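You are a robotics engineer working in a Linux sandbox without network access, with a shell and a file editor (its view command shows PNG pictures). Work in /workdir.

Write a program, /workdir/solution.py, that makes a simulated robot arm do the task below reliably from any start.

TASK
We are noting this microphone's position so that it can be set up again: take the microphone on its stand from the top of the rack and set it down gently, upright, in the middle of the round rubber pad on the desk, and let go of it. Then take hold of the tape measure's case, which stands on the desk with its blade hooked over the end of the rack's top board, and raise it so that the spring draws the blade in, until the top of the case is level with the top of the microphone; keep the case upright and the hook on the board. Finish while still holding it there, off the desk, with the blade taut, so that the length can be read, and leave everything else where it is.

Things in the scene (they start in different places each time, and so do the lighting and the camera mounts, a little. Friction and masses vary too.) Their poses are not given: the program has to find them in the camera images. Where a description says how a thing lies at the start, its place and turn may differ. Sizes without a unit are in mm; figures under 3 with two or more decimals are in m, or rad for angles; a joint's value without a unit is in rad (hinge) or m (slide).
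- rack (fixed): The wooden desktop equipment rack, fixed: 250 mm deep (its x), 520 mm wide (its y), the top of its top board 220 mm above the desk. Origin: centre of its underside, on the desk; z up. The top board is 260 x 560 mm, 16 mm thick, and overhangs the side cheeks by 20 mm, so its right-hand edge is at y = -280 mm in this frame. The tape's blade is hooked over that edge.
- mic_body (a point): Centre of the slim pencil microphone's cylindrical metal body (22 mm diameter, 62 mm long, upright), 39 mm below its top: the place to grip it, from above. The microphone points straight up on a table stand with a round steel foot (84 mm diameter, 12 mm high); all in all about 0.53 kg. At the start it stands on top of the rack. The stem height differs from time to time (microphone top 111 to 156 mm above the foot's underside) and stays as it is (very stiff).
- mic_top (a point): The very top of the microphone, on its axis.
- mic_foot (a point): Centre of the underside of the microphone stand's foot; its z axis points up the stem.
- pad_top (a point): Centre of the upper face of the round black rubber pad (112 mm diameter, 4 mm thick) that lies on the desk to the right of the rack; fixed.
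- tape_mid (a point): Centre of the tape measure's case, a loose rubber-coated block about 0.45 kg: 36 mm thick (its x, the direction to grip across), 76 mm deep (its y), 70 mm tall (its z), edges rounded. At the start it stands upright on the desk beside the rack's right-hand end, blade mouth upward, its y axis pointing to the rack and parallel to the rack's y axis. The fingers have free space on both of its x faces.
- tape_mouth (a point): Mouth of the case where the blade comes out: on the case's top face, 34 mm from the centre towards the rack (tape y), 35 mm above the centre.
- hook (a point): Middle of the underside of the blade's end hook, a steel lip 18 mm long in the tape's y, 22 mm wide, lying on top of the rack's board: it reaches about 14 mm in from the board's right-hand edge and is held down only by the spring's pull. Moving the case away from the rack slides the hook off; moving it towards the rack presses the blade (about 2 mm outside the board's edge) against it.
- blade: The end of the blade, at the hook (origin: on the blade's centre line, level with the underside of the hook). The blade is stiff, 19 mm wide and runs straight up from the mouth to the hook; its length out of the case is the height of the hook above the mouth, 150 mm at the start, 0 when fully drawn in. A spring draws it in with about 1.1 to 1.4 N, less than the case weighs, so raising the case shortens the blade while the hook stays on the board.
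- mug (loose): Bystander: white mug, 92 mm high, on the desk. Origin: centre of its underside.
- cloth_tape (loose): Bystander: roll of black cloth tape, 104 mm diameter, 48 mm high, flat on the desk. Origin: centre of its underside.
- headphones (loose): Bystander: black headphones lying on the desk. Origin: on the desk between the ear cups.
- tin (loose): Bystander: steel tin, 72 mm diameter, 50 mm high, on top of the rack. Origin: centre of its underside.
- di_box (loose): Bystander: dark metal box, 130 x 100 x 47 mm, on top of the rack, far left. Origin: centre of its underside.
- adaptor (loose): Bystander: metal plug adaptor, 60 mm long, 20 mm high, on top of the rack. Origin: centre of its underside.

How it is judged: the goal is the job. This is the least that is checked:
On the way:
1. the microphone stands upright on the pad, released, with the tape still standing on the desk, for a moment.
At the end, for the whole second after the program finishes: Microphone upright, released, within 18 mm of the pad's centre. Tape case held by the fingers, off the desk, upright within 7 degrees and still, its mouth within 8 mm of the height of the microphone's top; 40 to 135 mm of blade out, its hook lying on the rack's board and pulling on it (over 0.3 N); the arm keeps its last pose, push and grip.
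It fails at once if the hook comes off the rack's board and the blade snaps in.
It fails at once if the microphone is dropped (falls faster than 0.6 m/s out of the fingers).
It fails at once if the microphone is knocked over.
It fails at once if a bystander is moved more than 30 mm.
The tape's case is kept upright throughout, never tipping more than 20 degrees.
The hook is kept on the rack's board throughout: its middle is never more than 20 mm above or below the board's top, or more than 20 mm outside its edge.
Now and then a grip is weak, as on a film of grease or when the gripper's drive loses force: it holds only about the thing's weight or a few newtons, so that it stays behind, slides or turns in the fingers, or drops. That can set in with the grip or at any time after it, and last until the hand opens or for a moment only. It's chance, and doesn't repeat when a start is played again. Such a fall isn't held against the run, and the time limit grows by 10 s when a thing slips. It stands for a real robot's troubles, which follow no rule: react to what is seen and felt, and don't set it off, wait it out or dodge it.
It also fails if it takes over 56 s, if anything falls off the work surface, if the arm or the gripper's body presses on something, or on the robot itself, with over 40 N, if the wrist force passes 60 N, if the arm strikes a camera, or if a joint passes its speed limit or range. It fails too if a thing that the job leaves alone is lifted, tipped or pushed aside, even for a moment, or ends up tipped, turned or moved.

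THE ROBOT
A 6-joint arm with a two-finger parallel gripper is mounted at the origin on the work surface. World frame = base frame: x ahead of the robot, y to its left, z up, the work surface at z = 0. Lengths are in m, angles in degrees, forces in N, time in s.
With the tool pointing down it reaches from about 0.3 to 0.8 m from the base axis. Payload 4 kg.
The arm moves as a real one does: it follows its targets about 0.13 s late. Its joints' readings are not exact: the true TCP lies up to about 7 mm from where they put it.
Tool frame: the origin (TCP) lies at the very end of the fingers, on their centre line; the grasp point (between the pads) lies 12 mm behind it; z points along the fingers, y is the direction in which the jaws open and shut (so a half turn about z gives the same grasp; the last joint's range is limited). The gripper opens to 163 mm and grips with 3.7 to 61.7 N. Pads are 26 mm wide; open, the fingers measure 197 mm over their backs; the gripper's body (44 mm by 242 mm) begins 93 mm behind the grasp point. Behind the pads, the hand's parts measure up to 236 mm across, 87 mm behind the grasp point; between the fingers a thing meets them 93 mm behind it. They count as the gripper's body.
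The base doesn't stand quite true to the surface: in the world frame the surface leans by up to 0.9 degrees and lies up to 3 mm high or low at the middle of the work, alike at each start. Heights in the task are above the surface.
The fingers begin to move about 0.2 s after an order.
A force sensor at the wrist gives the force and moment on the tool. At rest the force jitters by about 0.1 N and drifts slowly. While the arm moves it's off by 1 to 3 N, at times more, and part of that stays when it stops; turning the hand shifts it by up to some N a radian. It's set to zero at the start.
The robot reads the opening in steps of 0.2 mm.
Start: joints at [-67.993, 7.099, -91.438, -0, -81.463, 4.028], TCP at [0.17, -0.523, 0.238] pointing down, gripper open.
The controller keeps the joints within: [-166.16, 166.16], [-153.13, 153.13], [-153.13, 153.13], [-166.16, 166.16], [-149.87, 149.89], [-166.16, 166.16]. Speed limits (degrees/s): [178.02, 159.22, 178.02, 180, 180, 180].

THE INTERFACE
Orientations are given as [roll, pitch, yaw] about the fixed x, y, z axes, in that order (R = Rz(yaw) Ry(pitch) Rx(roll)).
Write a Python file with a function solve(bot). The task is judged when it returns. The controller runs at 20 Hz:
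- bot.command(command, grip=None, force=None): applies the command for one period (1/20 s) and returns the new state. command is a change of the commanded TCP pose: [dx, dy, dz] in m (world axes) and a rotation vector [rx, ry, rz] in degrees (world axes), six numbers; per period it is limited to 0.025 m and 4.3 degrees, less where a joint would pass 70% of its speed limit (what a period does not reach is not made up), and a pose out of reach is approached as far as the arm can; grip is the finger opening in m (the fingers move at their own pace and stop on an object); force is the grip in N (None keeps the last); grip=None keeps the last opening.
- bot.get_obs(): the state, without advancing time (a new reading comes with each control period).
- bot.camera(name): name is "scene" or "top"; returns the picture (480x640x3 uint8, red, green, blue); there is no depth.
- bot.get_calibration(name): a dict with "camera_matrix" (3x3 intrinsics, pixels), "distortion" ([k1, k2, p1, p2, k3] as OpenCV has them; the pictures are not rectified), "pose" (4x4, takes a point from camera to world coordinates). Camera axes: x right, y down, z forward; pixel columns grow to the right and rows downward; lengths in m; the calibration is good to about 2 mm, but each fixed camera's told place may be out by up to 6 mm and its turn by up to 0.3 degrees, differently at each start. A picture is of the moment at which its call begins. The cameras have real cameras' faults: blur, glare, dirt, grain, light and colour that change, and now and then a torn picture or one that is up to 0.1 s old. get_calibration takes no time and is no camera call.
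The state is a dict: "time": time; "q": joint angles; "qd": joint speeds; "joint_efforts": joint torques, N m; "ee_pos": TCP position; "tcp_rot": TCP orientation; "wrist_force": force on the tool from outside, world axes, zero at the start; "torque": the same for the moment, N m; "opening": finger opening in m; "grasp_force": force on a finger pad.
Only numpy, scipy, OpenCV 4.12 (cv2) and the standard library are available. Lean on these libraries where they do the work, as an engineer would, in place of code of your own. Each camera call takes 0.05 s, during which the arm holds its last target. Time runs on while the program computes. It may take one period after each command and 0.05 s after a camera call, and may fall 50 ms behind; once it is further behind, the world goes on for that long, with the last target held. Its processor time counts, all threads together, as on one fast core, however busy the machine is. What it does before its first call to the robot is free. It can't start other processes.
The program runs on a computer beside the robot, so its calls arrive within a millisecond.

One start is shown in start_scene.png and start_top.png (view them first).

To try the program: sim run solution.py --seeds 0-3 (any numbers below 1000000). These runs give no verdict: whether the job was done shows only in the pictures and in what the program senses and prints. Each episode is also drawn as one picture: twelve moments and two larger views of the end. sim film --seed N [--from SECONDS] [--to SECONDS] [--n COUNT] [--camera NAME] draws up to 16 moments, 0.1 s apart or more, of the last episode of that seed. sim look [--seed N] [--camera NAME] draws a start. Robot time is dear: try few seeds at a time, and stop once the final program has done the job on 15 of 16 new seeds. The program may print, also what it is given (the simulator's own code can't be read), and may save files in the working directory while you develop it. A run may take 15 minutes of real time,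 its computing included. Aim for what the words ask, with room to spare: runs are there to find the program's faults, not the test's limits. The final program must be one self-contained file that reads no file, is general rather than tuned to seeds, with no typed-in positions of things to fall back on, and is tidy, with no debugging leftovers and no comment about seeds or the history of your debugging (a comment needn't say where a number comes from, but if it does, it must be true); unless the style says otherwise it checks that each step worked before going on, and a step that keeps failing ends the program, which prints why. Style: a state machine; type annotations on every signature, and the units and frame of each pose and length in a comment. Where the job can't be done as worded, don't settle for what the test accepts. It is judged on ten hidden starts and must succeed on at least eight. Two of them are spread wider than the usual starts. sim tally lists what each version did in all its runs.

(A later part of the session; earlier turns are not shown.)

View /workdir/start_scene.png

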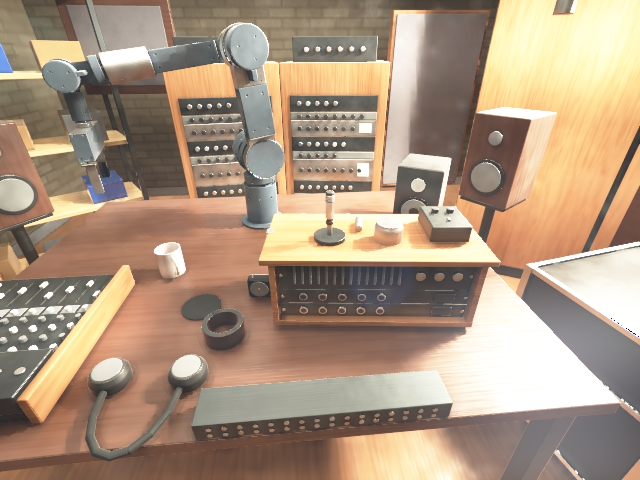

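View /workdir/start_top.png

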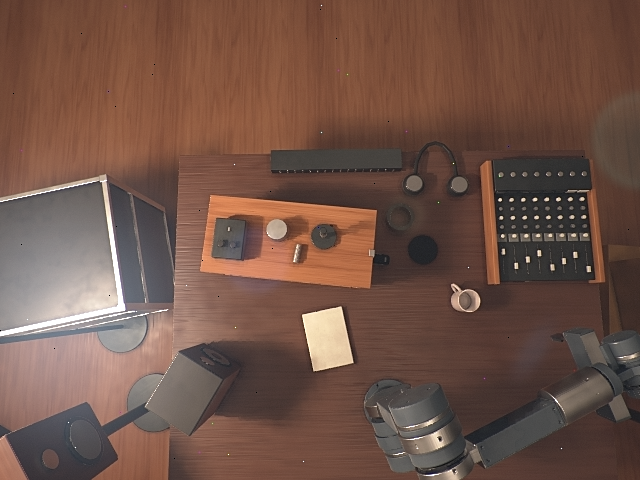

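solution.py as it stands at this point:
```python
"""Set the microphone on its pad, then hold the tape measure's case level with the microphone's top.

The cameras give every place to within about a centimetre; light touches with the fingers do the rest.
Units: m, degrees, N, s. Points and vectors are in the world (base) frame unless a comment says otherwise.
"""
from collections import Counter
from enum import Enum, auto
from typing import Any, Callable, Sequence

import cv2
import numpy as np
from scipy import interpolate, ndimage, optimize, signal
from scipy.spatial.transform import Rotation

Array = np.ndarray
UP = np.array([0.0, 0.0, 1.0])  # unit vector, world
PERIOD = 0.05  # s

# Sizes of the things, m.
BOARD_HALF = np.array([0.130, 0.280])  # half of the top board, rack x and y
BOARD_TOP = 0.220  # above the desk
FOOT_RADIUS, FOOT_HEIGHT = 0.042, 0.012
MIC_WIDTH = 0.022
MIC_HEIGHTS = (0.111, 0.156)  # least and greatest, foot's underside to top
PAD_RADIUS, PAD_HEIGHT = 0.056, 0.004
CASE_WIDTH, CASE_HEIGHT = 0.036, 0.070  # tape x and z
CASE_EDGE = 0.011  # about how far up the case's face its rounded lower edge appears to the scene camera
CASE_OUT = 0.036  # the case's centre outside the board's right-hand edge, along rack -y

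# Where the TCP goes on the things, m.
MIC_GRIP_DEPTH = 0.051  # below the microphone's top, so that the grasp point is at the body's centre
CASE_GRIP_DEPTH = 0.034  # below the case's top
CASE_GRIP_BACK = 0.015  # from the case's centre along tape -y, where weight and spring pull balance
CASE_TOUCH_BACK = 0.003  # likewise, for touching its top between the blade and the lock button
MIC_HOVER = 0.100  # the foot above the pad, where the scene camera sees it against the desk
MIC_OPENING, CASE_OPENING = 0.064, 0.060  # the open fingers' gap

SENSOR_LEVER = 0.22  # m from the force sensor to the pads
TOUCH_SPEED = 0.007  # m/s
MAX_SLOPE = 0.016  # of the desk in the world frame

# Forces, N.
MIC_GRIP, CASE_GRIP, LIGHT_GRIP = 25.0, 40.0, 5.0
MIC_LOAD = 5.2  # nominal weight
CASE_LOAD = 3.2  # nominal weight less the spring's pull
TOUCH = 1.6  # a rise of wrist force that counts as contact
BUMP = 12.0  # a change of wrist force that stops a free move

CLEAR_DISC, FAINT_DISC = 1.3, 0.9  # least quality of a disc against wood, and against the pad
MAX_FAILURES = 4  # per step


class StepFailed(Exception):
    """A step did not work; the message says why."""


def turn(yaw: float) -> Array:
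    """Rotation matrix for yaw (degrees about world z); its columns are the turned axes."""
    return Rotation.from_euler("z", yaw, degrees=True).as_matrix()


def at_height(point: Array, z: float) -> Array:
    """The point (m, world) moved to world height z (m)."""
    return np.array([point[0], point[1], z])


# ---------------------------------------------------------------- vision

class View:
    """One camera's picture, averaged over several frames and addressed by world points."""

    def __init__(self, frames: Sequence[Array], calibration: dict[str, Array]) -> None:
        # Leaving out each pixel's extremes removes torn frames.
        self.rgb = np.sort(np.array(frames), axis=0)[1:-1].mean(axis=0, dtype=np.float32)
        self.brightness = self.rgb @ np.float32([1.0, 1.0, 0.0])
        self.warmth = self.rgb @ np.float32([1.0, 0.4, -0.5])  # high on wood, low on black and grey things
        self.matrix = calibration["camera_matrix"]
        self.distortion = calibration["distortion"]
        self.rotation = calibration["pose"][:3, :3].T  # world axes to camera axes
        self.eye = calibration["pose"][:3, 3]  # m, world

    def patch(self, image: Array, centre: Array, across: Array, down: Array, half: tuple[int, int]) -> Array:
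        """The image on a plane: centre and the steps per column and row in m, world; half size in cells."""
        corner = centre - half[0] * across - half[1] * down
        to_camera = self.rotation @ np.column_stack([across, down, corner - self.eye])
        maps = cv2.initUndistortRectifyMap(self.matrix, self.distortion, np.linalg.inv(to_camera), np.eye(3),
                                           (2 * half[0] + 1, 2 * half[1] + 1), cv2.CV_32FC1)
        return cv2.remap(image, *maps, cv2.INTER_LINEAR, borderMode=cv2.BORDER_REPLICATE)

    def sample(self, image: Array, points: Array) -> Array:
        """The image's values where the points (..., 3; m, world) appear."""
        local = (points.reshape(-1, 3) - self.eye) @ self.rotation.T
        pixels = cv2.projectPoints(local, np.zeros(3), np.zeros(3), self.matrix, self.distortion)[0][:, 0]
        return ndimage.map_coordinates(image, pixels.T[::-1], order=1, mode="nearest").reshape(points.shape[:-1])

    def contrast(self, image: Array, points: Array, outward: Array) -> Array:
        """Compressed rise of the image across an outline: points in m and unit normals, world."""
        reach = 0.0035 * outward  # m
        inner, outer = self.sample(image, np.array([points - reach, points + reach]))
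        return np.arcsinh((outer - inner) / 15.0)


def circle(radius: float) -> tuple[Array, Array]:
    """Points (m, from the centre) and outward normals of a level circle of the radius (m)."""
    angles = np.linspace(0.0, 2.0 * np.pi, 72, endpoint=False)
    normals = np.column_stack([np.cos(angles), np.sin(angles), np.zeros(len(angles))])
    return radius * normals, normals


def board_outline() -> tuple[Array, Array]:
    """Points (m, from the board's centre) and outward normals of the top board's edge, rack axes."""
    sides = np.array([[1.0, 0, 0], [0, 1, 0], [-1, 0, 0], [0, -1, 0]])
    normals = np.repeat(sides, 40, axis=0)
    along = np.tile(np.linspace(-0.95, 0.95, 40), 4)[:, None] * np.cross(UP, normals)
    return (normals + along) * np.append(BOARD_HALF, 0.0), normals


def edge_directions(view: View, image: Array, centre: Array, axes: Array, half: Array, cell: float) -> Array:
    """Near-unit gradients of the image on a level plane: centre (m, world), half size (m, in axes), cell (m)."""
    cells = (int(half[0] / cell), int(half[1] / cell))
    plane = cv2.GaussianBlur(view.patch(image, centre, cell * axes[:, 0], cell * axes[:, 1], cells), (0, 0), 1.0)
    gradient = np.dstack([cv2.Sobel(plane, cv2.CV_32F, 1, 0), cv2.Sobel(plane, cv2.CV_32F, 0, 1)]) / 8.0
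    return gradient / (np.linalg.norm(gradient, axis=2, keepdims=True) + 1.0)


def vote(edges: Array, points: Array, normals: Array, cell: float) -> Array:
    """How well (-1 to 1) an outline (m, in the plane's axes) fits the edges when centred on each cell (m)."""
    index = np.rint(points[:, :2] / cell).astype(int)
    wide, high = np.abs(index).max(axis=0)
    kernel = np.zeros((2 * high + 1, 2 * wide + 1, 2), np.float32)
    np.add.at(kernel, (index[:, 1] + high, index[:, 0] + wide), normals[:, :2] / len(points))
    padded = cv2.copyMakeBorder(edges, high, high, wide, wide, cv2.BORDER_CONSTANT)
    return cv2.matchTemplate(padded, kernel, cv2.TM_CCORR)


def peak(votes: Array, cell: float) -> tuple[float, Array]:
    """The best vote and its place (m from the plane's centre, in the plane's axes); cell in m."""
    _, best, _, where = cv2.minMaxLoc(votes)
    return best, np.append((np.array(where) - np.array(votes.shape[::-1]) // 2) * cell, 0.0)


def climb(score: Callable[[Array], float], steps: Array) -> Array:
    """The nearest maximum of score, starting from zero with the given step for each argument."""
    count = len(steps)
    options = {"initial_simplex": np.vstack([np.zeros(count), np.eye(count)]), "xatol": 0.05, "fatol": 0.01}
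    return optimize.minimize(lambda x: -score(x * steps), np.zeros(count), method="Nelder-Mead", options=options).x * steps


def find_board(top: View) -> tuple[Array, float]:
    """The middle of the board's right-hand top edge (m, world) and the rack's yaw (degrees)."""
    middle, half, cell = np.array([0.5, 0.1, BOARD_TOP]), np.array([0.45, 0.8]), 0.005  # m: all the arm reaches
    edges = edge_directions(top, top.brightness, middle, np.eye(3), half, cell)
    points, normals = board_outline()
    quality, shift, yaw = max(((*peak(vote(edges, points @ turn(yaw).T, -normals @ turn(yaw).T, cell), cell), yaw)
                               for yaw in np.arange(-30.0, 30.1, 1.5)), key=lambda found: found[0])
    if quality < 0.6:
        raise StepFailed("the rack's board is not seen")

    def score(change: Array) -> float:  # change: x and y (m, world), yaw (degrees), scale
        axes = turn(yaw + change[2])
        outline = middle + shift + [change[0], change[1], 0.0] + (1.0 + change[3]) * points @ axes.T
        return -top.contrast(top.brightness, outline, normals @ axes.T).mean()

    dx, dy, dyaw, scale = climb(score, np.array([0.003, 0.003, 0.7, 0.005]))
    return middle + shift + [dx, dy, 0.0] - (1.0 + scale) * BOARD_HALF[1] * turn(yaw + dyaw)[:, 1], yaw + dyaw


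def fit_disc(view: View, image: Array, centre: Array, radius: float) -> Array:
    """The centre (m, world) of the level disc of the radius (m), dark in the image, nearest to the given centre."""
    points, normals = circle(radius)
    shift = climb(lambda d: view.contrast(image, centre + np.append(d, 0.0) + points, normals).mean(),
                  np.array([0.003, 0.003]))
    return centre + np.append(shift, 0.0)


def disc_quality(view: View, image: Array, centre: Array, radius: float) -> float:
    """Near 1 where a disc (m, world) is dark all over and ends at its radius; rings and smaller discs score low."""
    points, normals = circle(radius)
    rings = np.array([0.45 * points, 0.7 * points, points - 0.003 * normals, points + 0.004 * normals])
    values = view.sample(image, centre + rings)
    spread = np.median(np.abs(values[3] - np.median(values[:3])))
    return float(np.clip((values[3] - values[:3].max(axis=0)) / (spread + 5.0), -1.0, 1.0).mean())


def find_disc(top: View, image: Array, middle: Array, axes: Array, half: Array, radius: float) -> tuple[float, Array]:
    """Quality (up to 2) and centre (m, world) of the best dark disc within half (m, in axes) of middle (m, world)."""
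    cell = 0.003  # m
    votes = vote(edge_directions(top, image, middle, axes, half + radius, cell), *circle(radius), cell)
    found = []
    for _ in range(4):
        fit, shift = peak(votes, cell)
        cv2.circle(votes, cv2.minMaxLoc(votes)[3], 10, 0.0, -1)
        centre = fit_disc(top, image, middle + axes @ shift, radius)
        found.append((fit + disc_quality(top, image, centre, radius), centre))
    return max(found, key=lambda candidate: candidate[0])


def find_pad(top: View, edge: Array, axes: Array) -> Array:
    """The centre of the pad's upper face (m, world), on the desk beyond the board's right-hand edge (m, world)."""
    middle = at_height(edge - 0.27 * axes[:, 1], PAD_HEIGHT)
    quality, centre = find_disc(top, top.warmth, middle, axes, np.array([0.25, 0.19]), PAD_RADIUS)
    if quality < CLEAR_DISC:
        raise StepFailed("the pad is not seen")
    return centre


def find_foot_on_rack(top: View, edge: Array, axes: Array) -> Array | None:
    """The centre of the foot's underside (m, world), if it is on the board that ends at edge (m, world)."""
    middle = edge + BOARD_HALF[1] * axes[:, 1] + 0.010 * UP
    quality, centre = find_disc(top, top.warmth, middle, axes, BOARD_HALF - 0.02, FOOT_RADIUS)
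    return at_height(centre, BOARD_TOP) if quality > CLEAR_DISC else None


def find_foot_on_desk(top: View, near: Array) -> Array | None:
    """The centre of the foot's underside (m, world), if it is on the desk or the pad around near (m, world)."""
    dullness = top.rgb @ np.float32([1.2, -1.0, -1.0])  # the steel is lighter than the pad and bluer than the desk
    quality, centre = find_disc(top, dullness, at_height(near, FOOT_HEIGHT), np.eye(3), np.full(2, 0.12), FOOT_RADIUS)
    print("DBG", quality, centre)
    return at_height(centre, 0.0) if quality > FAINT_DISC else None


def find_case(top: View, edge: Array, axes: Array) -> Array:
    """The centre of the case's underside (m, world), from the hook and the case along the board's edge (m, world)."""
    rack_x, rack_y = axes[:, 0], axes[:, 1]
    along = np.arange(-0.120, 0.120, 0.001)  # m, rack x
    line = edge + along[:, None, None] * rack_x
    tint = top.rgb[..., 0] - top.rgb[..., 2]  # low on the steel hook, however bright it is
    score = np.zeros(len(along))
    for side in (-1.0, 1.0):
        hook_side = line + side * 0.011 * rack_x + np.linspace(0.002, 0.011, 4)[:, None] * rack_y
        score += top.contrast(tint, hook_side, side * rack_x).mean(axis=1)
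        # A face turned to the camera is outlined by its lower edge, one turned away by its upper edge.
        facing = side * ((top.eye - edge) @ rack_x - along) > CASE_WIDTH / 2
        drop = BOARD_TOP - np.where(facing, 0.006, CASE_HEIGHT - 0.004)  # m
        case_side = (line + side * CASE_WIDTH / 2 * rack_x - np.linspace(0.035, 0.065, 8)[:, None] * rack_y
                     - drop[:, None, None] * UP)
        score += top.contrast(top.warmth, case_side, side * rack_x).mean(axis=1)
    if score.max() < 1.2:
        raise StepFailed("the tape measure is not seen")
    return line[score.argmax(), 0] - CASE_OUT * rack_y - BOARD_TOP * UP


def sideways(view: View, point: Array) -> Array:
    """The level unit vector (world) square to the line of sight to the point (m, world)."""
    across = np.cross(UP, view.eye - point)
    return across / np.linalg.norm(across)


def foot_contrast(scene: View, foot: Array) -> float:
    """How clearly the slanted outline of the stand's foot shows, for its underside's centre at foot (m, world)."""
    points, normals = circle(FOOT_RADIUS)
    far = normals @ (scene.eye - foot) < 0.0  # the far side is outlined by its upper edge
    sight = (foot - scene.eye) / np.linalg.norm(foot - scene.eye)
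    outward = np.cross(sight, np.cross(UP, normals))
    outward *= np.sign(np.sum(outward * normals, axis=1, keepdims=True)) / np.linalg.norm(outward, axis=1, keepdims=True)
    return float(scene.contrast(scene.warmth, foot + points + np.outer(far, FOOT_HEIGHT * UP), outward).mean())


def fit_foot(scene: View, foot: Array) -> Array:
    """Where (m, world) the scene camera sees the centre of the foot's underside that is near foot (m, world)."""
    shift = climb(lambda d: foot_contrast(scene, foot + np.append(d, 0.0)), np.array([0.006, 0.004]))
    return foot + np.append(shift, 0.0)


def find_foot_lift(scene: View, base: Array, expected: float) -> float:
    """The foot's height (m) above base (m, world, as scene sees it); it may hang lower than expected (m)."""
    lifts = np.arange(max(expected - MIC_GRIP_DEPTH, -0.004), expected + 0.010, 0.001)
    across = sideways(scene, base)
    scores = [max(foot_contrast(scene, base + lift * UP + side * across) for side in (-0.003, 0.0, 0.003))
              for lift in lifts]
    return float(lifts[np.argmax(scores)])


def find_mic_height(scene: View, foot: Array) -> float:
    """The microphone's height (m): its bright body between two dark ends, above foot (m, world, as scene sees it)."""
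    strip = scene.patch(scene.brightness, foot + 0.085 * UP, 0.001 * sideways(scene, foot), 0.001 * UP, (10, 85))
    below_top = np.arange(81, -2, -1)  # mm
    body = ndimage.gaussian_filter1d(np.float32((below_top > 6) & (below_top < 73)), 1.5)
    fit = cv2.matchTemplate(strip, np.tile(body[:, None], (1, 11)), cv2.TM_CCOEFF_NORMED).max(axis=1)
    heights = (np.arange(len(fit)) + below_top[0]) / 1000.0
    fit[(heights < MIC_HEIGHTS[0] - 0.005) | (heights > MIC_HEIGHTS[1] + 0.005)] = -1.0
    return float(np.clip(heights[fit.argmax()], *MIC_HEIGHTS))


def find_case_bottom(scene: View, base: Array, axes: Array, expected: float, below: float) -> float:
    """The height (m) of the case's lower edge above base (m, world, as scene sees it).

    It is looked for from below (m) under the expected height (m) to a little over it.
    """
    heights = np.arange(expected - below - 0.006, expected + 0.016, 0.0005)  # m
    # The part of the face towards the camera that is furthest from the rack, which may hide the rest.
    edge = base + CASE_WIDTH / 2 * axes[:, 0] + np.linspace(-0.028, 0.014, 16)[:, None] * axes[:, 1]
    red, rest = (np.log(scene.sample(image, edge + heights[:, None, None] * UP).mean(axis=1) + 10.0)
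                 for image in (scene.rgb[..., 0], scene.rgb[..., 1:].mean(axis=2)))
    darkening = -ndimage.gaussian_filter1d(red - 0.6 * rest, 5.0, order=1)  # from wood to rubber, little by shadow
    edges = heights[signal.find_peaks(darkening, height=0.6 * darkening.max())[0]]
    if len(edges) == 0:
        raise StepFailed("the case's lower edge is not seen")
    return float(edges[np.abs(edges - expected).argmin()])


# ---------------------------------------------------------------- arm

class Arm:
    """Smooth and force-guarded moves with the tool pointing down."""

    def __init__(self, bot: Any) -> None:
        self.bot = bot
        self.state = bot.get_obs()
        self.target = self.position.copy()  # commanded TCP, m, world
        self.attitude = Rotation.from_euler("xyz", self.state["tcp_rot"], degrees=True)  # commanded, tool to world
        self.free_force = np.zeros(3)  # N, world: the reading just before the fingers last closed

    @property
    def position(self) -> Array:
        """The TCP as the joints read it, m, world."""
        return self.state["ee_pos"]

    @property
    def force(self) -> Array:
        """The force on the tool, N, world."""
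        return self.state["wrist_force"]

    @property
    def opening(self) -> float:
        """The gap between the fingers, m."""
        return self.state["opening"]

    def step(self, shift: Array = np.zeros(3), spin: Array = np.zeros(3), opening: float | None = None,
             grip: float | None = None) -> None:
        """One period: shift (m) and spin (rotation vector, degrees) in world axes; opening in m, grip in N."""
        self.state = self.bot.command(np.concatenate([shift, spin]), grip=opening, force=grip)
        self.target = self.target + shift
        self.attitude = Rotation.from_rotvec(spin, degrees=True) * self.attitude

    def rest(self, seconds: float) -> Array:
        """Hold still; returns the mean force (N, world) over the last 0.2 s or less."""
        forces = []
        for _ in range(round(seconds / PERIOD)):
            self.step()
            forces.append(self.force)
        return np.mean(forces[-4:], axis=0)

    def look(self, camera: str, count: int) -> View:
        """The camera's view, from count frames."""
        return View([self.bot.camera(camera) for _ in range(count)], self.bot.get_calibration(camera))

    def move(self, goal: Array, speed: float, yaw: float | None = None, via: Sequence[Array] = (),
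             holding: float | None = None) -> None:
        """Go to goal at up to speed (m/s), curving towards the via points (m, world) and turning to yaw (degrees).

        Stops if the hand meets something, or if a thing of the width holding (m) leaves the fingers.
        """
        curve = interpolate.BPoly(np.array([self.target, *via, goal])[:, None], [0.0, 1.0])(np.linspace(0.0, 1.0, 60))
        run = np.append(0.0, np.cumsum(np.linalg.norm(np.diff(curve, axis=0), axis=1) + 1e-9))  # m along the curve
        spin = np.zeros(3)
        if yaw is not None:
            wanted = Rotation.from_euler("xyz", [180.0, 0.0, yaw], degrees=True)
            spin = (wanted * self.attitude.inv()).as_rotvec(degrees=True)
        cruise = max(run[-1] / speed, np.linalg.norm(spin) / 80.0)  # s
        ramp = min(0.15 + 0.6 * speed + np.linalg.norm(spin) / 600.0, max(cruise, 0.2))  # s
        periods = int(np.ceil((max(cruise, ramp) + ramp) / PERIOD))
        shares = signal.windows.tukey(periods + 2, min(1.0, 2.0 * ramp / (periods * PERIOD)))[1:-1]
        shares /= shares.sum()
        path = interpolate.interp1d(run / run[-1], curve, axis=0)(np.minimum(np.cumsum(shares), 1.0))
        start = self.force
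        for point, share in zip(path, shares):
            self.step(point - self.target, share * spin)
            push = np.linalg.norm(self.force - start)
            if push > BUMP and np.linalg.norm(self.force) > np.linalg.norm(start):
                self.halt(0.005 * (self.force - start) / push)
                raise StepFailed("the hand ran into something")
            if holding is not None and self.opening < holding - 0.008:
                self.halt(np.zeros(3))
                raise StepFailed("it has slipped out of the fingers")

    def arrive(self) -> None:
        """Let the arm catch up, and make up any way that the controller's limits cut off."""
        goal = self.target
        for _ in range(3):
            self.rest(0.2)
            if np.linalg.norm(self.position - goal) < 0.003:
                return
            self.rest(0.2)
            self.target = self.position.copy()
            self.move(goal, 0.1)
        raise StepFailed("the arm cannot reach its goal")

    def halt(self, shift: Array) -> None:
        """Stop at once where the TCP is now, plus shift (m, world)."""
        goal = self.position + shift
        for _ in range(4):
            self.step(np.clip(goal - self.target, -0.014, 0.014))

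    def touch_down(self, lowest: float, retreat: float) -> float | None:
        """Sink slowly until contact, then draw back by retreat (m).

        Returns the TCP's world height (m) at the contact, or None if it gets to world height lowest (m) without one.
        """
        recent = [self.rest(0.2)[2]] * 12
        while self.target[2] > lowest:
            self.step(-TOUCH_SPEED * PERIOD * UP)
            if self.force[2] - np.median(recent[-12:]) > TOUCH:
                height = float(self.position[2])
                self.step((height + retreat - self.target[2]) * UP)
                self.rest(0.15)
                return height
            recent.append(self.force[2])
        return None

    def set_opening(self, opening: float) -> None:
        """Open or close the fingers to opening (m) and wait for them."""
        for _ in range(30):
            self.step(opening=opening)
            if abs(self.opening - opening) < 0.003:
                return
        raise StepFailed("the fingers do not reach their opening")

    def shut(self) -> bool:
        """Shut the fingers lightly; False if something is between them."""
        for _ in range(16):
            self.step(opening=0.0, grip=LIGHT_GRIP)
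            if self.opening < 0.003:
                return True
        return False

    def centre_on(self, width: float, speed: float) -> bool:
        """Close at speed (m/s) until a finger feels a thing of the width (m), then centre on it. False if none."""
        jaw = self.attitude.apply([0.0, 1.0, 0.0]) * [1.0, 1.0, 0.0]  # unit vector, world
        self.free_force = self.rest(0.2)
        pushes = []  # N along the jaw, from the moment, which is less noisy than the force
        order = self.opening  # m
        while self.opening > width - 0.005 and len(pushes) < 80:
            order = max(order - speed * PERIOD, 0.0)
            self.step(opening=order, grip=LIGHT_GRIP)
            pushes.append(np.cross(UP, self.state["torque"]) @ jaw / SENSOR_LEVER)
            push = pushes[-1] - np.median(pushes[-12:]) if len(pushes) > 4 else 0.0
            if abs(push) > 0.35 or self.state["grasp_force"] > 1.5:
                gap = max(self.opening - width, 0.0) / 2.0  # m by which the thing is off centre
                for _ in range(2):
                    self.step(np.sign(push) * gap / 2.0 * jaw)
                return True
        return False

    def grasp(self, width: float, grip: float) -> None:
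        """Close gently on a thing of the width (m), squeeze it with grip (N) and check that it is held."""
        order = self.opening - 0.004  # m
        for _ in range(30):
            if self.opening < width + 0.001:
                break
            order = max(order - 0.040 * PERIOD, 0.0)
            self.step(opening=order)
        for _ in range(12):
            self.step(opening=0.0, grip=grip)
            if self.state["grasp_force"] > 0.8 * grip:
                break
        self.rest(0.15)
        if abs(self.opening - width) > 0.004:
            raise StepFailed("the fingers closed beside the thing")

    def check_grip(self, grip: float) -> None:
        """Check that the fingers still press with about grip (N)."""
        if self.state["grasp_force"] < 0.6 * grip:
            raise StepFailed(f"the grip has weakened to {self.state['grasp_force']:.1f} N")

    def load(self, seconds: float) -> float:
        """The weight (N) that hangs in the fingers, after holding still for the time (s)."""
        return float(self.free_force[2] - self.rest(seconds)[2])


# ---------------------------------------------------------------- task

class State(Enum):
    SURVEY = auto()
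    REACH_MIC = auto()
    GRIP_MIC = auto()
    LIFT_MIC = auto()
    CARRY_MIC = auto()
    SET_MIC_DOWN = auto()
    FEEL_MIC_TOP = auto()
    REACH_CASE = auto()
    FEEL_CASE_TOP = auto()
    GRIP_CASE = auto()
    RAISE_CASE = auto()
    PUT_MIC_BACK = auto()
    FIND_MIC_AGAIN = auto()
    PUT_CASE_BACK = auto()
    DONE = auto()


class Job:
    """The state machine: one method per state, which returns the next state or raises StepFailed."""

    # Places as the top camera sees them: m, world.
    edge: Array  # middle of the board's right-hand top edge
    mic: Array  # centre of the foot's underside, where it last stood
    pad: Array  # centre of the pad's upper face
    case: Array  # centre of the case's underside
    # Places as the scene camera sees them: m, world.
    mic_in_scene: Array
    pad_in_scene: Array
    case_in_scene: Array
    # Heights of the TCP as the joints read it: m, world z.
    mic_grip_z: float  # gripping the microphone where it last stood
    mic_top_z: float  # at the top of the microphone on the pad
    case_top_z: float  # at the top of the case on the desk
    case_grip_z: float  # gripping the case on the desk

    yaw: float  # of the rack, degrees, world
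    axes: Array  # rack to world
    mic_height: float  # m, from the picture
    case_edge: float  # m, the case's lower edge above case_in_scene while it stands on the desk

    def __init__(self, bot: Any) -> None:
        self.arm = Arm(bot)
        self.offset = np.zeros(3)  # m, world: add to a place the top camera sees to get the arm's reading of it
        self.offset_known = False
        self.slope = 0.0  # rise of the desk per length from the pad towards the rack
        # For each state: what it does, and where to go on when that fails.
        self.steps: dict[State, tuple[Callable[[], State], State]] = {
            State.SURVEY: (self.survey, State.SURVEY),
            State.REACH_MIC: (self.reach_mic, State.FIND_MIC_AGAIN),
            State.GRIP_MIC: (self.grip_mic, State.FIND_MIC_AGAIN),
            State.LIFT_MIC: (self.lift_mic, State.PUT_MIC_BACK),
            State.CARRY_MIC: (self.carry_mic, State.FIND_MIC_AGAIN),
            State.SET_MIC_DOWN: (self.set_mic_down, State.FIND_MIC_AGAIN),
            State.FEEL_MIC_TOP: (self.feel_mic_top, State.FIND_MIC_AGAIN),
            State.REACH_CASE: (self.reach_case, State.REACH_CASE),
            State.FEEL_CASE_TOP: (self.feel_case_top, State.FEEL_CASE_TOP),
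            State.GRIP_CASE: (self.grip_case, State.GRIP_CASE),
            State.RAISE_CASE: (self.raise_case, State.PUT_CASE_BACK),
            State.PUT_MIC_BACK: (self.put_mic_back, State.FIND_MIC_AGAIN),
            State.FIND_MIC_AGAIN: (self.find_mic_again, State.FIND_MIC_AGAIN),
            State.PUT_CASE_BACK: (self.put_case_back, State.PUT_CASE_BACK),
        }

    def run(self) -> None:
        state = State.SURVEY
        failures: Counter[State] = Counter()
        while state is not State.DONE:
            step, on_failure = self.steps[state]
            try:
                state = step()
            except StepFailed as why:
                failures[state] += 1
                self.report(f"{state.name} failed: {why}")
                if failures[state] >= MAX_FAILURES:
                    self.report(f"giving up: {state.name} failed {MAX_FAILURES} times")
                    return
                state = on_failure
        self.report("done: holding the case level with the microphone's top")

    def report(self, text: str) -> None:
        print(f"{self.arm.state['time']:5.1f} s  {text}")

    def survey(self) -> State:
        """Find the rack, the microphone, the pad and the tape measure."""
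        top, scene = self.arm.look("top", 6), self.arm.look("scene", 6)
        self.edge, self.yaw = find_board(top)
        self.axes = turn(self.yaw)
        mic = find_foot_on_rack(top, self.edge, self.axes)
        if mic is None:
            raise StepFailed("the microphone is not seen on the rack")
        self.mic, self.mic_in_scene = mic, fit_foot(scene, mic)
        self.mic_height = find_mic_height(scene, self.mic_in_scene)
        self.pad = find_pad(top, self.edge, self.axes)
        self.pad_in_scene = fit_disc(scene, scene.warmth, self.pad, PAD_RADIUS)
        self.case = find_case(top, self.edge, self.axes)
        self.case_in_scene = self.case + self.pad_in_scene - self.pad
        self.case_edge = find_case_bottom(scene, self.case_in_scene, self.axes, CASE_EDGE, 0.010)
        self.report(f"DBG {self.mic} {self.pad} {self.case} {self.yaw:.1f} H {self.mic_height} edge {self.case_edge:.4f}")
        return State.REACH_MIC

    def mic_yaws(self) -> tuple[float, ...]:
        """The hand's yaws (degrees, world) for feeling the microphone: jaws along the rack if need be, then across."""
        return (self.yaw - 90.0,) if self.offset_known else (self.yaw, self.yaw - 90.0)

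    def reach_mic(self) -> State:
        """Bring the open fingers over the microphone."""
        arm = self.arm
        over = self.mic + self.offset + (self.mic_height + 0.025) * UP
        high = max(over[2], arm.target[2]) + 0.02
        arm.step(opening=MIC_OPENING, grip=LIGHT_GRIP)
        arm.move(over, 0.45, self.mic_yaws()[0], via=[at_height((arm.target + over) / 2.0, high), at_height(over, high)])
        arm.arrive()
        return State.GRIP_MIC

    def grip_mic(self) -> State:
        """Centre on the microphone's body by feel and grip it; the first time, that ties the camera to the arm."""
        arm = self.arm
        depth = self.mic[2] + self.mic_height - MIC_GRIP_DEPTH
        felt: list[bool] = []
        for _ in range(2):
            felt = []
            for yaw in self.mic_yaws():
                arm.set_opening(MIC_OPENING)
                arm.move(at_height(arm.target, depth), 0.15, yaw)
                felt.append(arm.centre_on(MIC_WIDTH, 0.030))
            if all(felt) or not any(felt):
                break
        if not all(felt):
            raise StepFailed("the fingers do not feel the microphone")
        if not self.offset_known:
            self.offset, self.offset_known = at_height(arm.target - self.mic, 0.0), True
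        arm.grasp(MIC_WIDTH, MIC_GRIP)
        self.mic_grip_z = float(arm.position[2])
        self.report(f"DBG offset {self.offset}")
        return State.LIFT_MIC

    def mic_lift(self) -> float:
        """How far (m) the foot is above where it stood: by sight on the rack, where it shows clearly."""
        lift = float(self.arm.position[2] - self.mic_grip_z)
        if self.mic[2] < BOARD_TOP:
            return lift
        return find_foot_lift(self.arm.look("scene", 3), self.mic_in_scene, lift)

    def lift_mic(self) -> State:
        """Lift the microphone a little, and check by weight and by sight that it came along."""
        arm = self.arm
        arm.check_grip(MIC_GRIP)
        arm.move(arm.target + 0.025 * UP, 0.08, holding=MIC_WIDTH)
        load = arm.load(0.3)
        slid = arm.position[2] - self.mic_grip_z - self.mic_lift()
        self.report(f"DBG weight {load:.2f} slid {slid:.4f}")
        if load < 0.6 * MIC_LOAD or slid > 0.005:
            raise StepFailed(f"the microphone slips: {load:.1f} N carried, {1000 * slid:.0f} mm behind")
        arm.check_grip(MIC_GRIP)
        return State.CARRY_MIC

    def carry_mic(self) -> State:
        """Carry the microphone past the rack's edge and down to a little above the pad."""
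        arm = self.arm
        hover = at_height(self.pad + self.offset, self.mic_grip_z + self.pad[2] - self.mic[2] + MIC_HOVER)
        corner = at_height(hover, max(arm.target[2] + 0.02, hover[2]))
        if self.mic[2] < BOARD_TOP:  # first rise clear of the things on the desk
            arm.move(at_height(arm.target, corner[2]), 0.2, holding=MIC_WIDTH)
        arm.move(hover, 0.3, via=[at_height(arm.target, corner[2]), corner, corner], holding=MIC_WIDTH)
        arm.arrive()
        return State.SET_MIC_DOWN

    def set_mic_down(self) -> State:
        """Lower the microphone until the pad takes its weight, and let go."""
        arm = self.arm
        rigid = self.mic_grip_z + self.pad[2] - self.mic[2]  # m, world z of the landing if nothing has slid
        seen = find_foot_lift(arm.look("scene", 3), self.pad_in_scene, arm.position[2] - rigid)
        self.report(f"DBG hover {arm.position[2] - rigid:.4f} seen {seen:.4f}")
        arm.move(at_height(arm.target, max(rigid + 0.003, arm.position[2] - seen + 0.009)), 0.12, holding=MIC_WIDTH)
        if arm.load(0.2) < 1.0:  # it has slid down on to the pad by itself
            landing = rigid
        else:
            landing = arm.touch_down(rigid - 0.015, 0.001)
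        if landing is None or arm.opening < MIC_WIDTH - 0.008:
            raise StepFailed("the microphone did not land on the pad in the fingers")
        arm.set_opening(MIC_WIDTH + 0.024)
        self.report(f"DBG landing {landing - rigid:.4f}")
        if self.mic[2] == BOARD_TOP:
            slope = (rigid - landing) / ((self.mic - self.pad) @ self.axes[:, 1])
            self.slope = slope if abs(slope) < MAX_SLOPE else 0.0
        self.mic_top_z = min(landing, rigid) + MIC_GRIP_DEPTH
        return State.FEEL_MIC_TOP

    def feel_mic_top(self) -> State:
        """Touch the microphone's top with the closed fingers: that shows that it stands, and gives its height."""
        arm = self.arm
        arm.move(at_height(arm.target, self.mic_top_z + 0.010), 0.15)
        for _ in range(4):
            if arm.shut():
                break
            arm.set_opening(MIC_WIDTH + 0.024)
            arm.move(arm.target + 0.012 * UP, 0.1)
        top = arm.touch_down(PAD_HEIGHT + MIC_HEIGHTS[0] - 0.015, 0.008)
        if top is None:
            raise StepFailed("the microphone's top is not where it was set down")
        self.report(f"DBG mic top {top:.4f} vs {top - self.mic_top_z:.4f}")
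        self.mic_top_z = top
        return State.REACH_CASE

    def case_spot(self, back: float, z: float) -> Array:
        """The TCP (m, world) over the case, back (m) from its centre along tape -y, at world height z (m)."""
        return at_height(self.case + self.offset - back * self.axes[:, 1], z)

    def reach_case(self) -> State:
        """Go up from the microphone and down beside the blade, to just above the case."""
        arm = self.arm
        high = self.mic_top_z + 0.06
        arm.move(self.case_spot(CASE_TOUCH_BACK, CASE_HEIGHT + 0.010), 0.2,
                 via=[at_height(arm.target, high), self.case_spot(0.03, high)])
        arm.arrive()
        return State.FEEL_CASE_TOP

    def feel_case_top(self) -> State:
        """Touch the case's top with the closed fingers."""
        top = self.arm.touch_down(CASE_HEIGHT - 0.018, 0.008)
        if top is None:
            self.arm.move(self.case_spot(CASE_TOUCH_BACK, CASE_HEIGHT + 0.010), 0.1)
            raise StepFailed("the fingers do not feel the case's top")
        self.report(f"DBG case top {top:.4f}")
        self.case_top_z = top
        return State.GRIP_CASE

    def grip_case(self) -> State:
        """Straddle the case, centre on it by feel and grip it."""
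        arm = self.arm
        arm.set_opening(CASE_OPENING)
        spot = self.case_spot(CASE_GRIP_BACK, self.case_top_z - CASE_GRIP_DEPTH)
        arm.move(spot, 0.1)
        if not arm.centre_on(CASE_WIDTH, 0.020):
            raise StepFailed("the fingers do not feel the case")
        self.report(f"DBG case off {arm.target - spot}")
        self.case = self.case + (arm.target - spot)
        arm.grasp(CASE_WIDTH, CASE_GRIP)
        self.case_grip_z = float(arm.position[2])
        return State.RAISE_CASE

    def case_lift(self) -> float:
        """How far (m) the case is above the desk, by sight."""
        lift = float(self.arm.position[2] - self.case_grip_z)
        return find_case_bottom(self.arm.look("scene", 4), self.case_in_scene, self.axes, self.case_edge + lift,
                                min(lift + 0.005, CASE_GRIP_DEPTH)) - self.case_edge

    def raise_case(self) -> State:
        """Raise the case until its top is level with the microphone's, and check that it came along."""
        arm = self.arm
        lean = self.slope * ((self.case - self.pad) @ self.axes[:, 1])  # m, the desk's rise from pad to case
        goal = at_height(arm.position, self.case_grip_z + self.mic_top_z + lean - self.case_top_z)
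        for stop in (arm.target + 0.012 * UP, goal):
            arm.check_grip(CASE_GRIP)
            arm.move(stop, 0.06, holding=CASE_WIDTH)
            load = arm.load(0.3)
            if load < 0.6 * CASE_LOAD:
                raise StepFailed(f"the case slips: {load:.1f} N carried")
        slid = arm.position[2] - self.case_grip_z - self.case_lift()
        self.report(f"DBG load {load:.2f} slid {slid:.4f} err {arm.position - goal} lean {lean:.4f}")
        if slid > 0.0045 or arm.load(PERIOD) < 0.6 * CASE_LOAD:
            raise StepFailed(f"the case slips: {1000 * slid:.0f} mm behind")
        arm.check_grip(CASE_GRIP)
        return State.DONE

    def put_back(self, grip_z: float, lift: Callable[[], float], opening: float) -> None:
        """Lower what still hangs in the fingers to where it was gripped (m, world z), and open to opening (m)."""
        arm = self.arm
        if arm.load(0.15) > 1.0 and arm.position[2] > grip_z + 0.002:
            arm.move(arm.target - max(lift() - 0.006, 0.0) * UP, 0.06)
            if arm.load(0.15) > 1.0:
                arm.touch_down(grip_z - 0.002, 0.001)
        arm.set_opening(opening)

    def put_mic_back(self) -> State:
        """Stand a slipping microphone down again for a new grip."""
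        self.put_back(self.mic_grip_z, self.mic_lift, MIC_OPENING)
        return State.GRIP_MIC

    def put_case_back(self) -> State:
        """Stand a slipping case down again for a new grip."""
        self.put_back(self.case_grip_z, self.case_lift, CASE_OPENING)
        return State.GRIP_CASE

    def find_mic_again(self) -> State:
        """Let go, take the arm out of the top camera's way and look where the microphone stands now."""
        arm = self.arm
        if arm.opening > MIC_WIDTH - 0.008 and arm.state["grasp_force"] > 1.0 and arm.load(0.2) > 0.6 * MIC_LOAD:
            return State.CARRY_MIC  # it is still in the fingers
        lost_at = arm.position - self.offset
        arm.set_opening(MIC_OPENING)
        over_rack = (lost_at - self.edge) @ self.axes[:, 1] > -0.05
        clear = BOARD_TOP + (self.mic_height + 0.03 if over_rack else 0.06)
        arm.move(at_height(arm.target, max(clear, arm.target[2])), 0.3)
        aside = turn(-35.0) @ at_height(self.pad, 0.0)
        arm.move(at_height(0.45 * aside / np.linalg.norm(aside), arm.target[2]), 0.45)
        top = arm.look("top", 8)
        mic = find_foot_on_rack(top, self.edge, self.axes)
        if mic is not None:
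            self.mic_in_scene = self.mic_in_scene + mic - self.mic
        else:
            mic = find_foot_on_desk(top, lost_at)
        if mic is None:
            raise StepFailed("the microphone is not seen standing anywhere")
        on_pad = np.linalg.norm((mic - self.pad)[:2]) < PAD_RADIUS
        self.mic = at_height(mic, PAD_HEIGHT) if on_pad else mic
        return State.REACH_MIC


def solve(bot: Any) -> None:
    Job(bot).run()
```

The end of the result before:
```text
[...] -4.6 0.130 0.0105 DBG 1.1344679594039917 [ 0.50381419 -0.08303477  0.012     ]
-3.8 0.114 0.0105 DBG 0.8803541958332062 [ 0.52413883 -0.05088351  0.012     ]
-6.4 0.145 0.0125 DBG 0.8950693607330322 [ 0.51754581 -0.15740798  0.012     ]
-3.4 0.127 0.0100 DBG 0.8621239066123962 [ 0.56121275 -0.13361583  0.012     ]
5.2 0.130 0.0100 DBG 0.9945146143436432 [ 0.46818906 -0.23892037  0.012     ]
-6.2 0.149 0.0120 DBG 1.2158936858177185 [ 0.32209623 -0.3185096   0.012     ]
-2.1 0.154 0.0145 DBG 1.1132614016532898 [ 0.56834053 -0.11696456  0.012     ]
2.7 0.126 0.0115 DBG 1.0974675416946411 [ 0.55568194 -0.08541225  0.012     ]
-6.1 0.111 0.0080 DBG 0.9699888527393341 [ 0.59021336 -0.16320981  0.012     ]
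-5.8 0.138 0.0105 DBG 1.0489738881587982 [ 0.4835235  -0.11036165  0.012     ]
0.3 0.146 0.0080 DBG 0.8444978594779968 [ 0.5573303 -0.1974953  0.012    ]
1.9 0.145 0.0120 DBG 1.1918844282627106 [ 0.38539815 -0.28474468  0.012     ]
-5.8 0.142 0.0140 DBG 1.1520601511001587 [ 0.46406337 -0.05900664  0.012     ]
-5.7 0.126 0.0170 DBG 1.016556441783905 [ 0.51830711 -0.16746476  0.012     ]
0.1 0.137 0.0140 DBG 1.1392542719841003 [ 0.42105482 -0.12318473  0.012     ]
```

```bash
cd /workdir; python3 - <<'E'
s=open('solution.py').read()
def rep(a,b):
    global s
    assert a in s,a
    s=s.replace(a,b)
rep("CLEAR_DISC, FAINT_DISC = 1.3, 0.9  # least quality of a disc against wood, and against the pad","CLEAR_DISC = 1.3  # least quality at which a disc counts as found")
rep("FAINT_DISC","CLEAR_DISC")
s=s.replace(", State.FIND_MIC_AGAIN),",", State.STAND_BACK),")
rep("            State.FIND_MIC_AGAIN: (self.find_mic_again, State.STAND_BACK),","            State.STAND_BACK: (self.stand_back, State.STAND_BACK),\n            State.FIND_MIC_AGAIN: (self.find_mic_again, State.FIND_MIC_AGAIN),")
rep("    FIND_MIC_AGAIN = auto()","    STAND_BACK = auto()\n    FIND_MIC_AGAIN = auto()")
rep('''    def find_mic_again(self) -> State:
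        """Let go, take the arm out of the top camera's way and look where the microphone stands now."""''','''    def stand_back(self) -> State:
        """After losing the microphone, open the fingers and take the arm out of the top camera's way."""''')
rep("        lost_at = arm","        self.lost_at = arm");rep("(lost_at - self","(self.lost_at - self");rep("top, lost_at)","top, self.lost_at)")
rep('''        top = arm.look("top", 8)''','''        return State.FIND_MIC_AGAIN

    def find_mic_again(self) -> State:
        """Look where the microphone stands now: on the rack, or below the place where it was lost."""
        top = self.arm.look("top", 8)''')
rep("    case: Array  # centre of the case's underside\n","    case: Array  # centre of the case's underside\n    lost_at: Array  # the TCP when the microphone was lost\n")
open('solution.py','w').write(s)
E
mv runs/* old/; cat solution.py wrap.py > dev.py; sim run dev.py --seeds 100-107 | grep -v drawn
```

```text
seed 100: ran (31.47 s, 0.28 s of it while the program computed)
  peaks (forces smoothed over 0.04 s; joint_speed as a share of its limit): {'wrist_N': 6.87, 'joint_speed': 0.42}
  printed:
      0.0 s  DBG [0.5357 0.2093 0.22  ] [ 0.5807 -0.1193  0.004 ] [0.5901 0.0768 0.    ] -6.4 H 0.133 edge 0.0090
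      9.8 s  DBG offset [0.0014 0.0086 0.    ]
     10.6 s  DBG weight 4.77 slid -0.0007
     13.6 s  DBG hover 0.0978 seen 0.1048
     16.7 s  DBG landing -0.0037
     19.6 s  DBG mic top 0.1338 vs -0.0003
     24.6 s  DBG case top 0.0673
     27.6 s  DBG case off [ 0.0002 -0.      0.    ]
     29.9 s  DBG load 3.74 slid 0.0040 err [0.0008 0.0002 0.0013] lean 0.0022
     30.2 s  done: holding the case level with the microphone's top
    /workdir/runs/r1799216436.44.pkl
seed 101: ran (32.16 s, 0.61 s of it while the program computed)
  peaks (forces smoothed over 0.04 s; joint_speed as a share of its limit): {'wrist_N': 8.98, 'joint_speed': 0.42}
  printed:
      0.0 s  DBG [0.5416 0.1989 0.22  ] [ 0.5087 -0.1709  0.004 ] [0.5034 0.0358 0.    ] 1.3 H 0.135 edge 0.0105
     10.7 s  DBG offset [-0. -0.  0.]
     11.6 s  DBG weight 4.47 slid 0.0002
     13.9 s  DBG hover 0.1027 seen 0.1067
     17.7 s  DBG landing -0.0038
     21.0 s  DBG mic top 0.1353 vs -0.0008
     25.3 s  DBG case top 0.0674
     28.0 s  DBG case off [-0.0023 -0.0001  0.    ]
     30.6 s  DBG load 3.26 slid -0.0010 err [0.0004 0.     0.0012] lean 0.0021
     30.9 s  done: holding the case level with the microphone's top
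    /workdir/runs/r1799216430.35.pkl
seed 102: ran (32.37 s, 0.33 s of it while the program computed)
  peaks (forces smoothed over 0.04 s; joint_speed as a share of its limit): {'wrist_N': 9.85, 'joint_speed': 0.42}
  printed:
      0.0 s  DBG [0.6301 0.2552 0.22  ] [ 0.5967 -0.1319  0.004 ] [0.5811 0.0889 0.    ] -3.0 H 0.156 edge 0.0155
     10.2 s  DBG offset [-0.0068 -0.0053  0.    ]
     11.0 s  DBG weight 5.07 slid -0.0006
     13.4 s  DBG hover 0.1028 seen 0.1058
     17.2 s  DBG landing -0.0038
     21.0 s  DBG mic top 0.1540 vs -0.0036
     25.4 s  DBG case top 0.0674
     27.7 s  DBG case off [-0.0062  0.0003  0.    ]
     30.8 s  DBG load 3.49 slid 0.0010 err [ 0.0005 -0.0005  0.0012] lean 0.0021
     31.1 s  done: holding the case level with the microphone's top
    /workdir/runs/r1799216431.15.pkl
seed 103: ran (32.35 s, 0.35 s of it while the program computed)
  peaks (forces smoothed over 0.04 s; joint_speed as a share of its limit): {'wrist_N': 9.29, 'joint_speed': 0.42}
  printed:
      0.0 s  DBG [0.4833 0.2378 0.22  ] [ 0.4805 -0.0843  0.004 ] [0.533  0.1052 0.    ] -1.9 H 0.126 edge 0.0090
     10.1 s  DBG offset [-0.0002 -0.0065  0.    ]
     10.9 s  DBG weight 5.05 slid -0.0005
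     14.7 s  DBG hover 0.1004 seen 0.1014
     18.6 s  DBG landing -0.0032
     21.6 s  DBG mic top 0.1296 vs 0.0019
     25.6 s  DBG case top 0.0678
     28.4 s  DBG case off [-0.0017  0.0001  0.    ]
     30.8 s  DBG load 3.61 slid -0.0015 err [0.0006 0.0006 0.0009] lean 0.0019
     31.1 s  done: holding the case level with the microphone's top
    /workdir/runs/r1799216427.69.pkl
seed 104: ran (33.23 s, 0.38 s of it while the program computed)
  peaks (forces smoothed over 0.04 s; joint_speed as a share of its limit): {'wrist_N': 6.76, 'joint_speed': 0.42}
  printed:
      0.0 s  DBG [0.5575 0.1281 0.22  ] [ 0.5026 -0.2365  0.004 ] [ 0.5295 -0.0268  0.    ] -5.0 H 0.13 edge 0.0065
     10.1 s  DBG offset [ 0.0076 -0.0034  0.    ]
     11.0 s  DBG weight 5.43 slid -0.0007
     14.9 s  DBG hover 0.1005 seen 0.1035
     18.9 s  DBG landing -0.0046
     22.1 s  DBG mic top 0.1303 vs 0.0000
     26.4 s  DBG case top 0.0665
     29.3 s  DBG case off [-0.0007  0.0001  0.    ]
     31.7 s  DBG load 3.61 slid -0.0020 err [ 0.0005 -0.      0.0011] lean 0.0027
     31.9 s  done: holding the case level with the microphone's top
    /workdir/runs/r1799216485.62.pkl
seed 105: ran (32.16 s, 0.41 s of it while the program computed)
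  peaks (forces smoothed over 0.04 s; joint_speed as a share of its limit): {'wrist_N': 9.65, 'joint_speed': 0.42}
  printed:
      0.0 s  DBG [0.5319 0.2599 0.22  ] [ 0.5629 -0.1141  0.004 ] [0.5633 0.0808 0.    ] -0.2 H 0.134 edge 0.0115
     10.1 s  DBG offset [-0.0057 -0.0072  0.    ]
     10.9 s  DBG weight 5.28 slid -0.0011
     14.0 s  DBG hover 0.0978 seen 0.1038
     17.2 s  DBG landing -0.0040
     20.4 s  DBG mic top 0.1329 vs -0.0025
     25.4 s  DBG case top 0.0674
     28.3 s  DBG case off [-0.0007  0.      0.    ]
     30.6 s  DBG load 3.80 slid -0.0000 err [0.0007 0.0001 0.0011] lean 0.0021
     30.9 s  done: holding the case level with the microphone's top
    /workdir/runs/r1799216488.35.pkl
seed 106: ran (31.16 s, 0.36 s of it while the program computed)
  peaks (forces smoothed over 0.04 s; joint_speed as a share of its limit): {'wrist_N': 11.01, 'joint_speed': 0.42}
  printed:
      0.0 s  DBG [0.5244 0.0984 0.22  ] [ 0.4182 -0.2018  0.004 ] [ 0.5137 -0.0327  0.    ] -5.4 H 0.143 edge 0.0125
     10.1 s  DBG offset [0.0014 0.0018 0.    ]
     11.0 s  DBG weight 5.67 slid -0.0009
     13.9 s  DBG hover 0.0975 seen 0.1015
     17.1 s  DBG landing -0.0027
     20.5 s  DBG mic top 0.1409 vs -0.0044
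     24.4 s  DBG case top 0.0667
     26.8 s  DBG case off [-0.0062  0.0006  0.    ]
     29.6 s  DBG load 3.53 slid -0.0025 err [-0.0003  0.0009 -0.0015] lean 0.0015
     29.9 s  done: holding the case level with the microphone's top
    /workdir/runs/r1799216484.31.pkl
seed 107: ran (31.6 s, 0.3 s of it while the program computed)
  peaks (forces smoothed over 0.04 s; joint_speed as a share of its limit): {'wrist_N': 9.92, 'joint_speed': 0.42}
  printed:
      0.0 s  DBG [0.5831 0.1587 0.22  ] [ 0.5061 -0.1913  0.004 ] [0.5239 0.0207 0.    ] 3.3 H 0.154 edge 0.0095
      9.8 s  DBG offset [0.0008 0.0072 0.    ]
     10.7 s  DBG weight 5.46 slid -0.0009
     12.9 s  DBG hover 0.1027 seen 0.1077
     16.4 s  DBG landing -0.0033
     20.0 s  DBG mic top 0.1533 vs -0.0022
     24.4 s  DBG case top 0.0671
     27.4 s  DBG case off [-0.0002 -0.      0.    ]
     30.1 s  DBG load 3.39 slid -0.0015 err [ 0.0004 -0.0005  0.0012] lean 0.0020
     30.3 s  done: holding the case level with the microphone's top
    /workdir/runs/r1799216487.71.pkl
8 run
```

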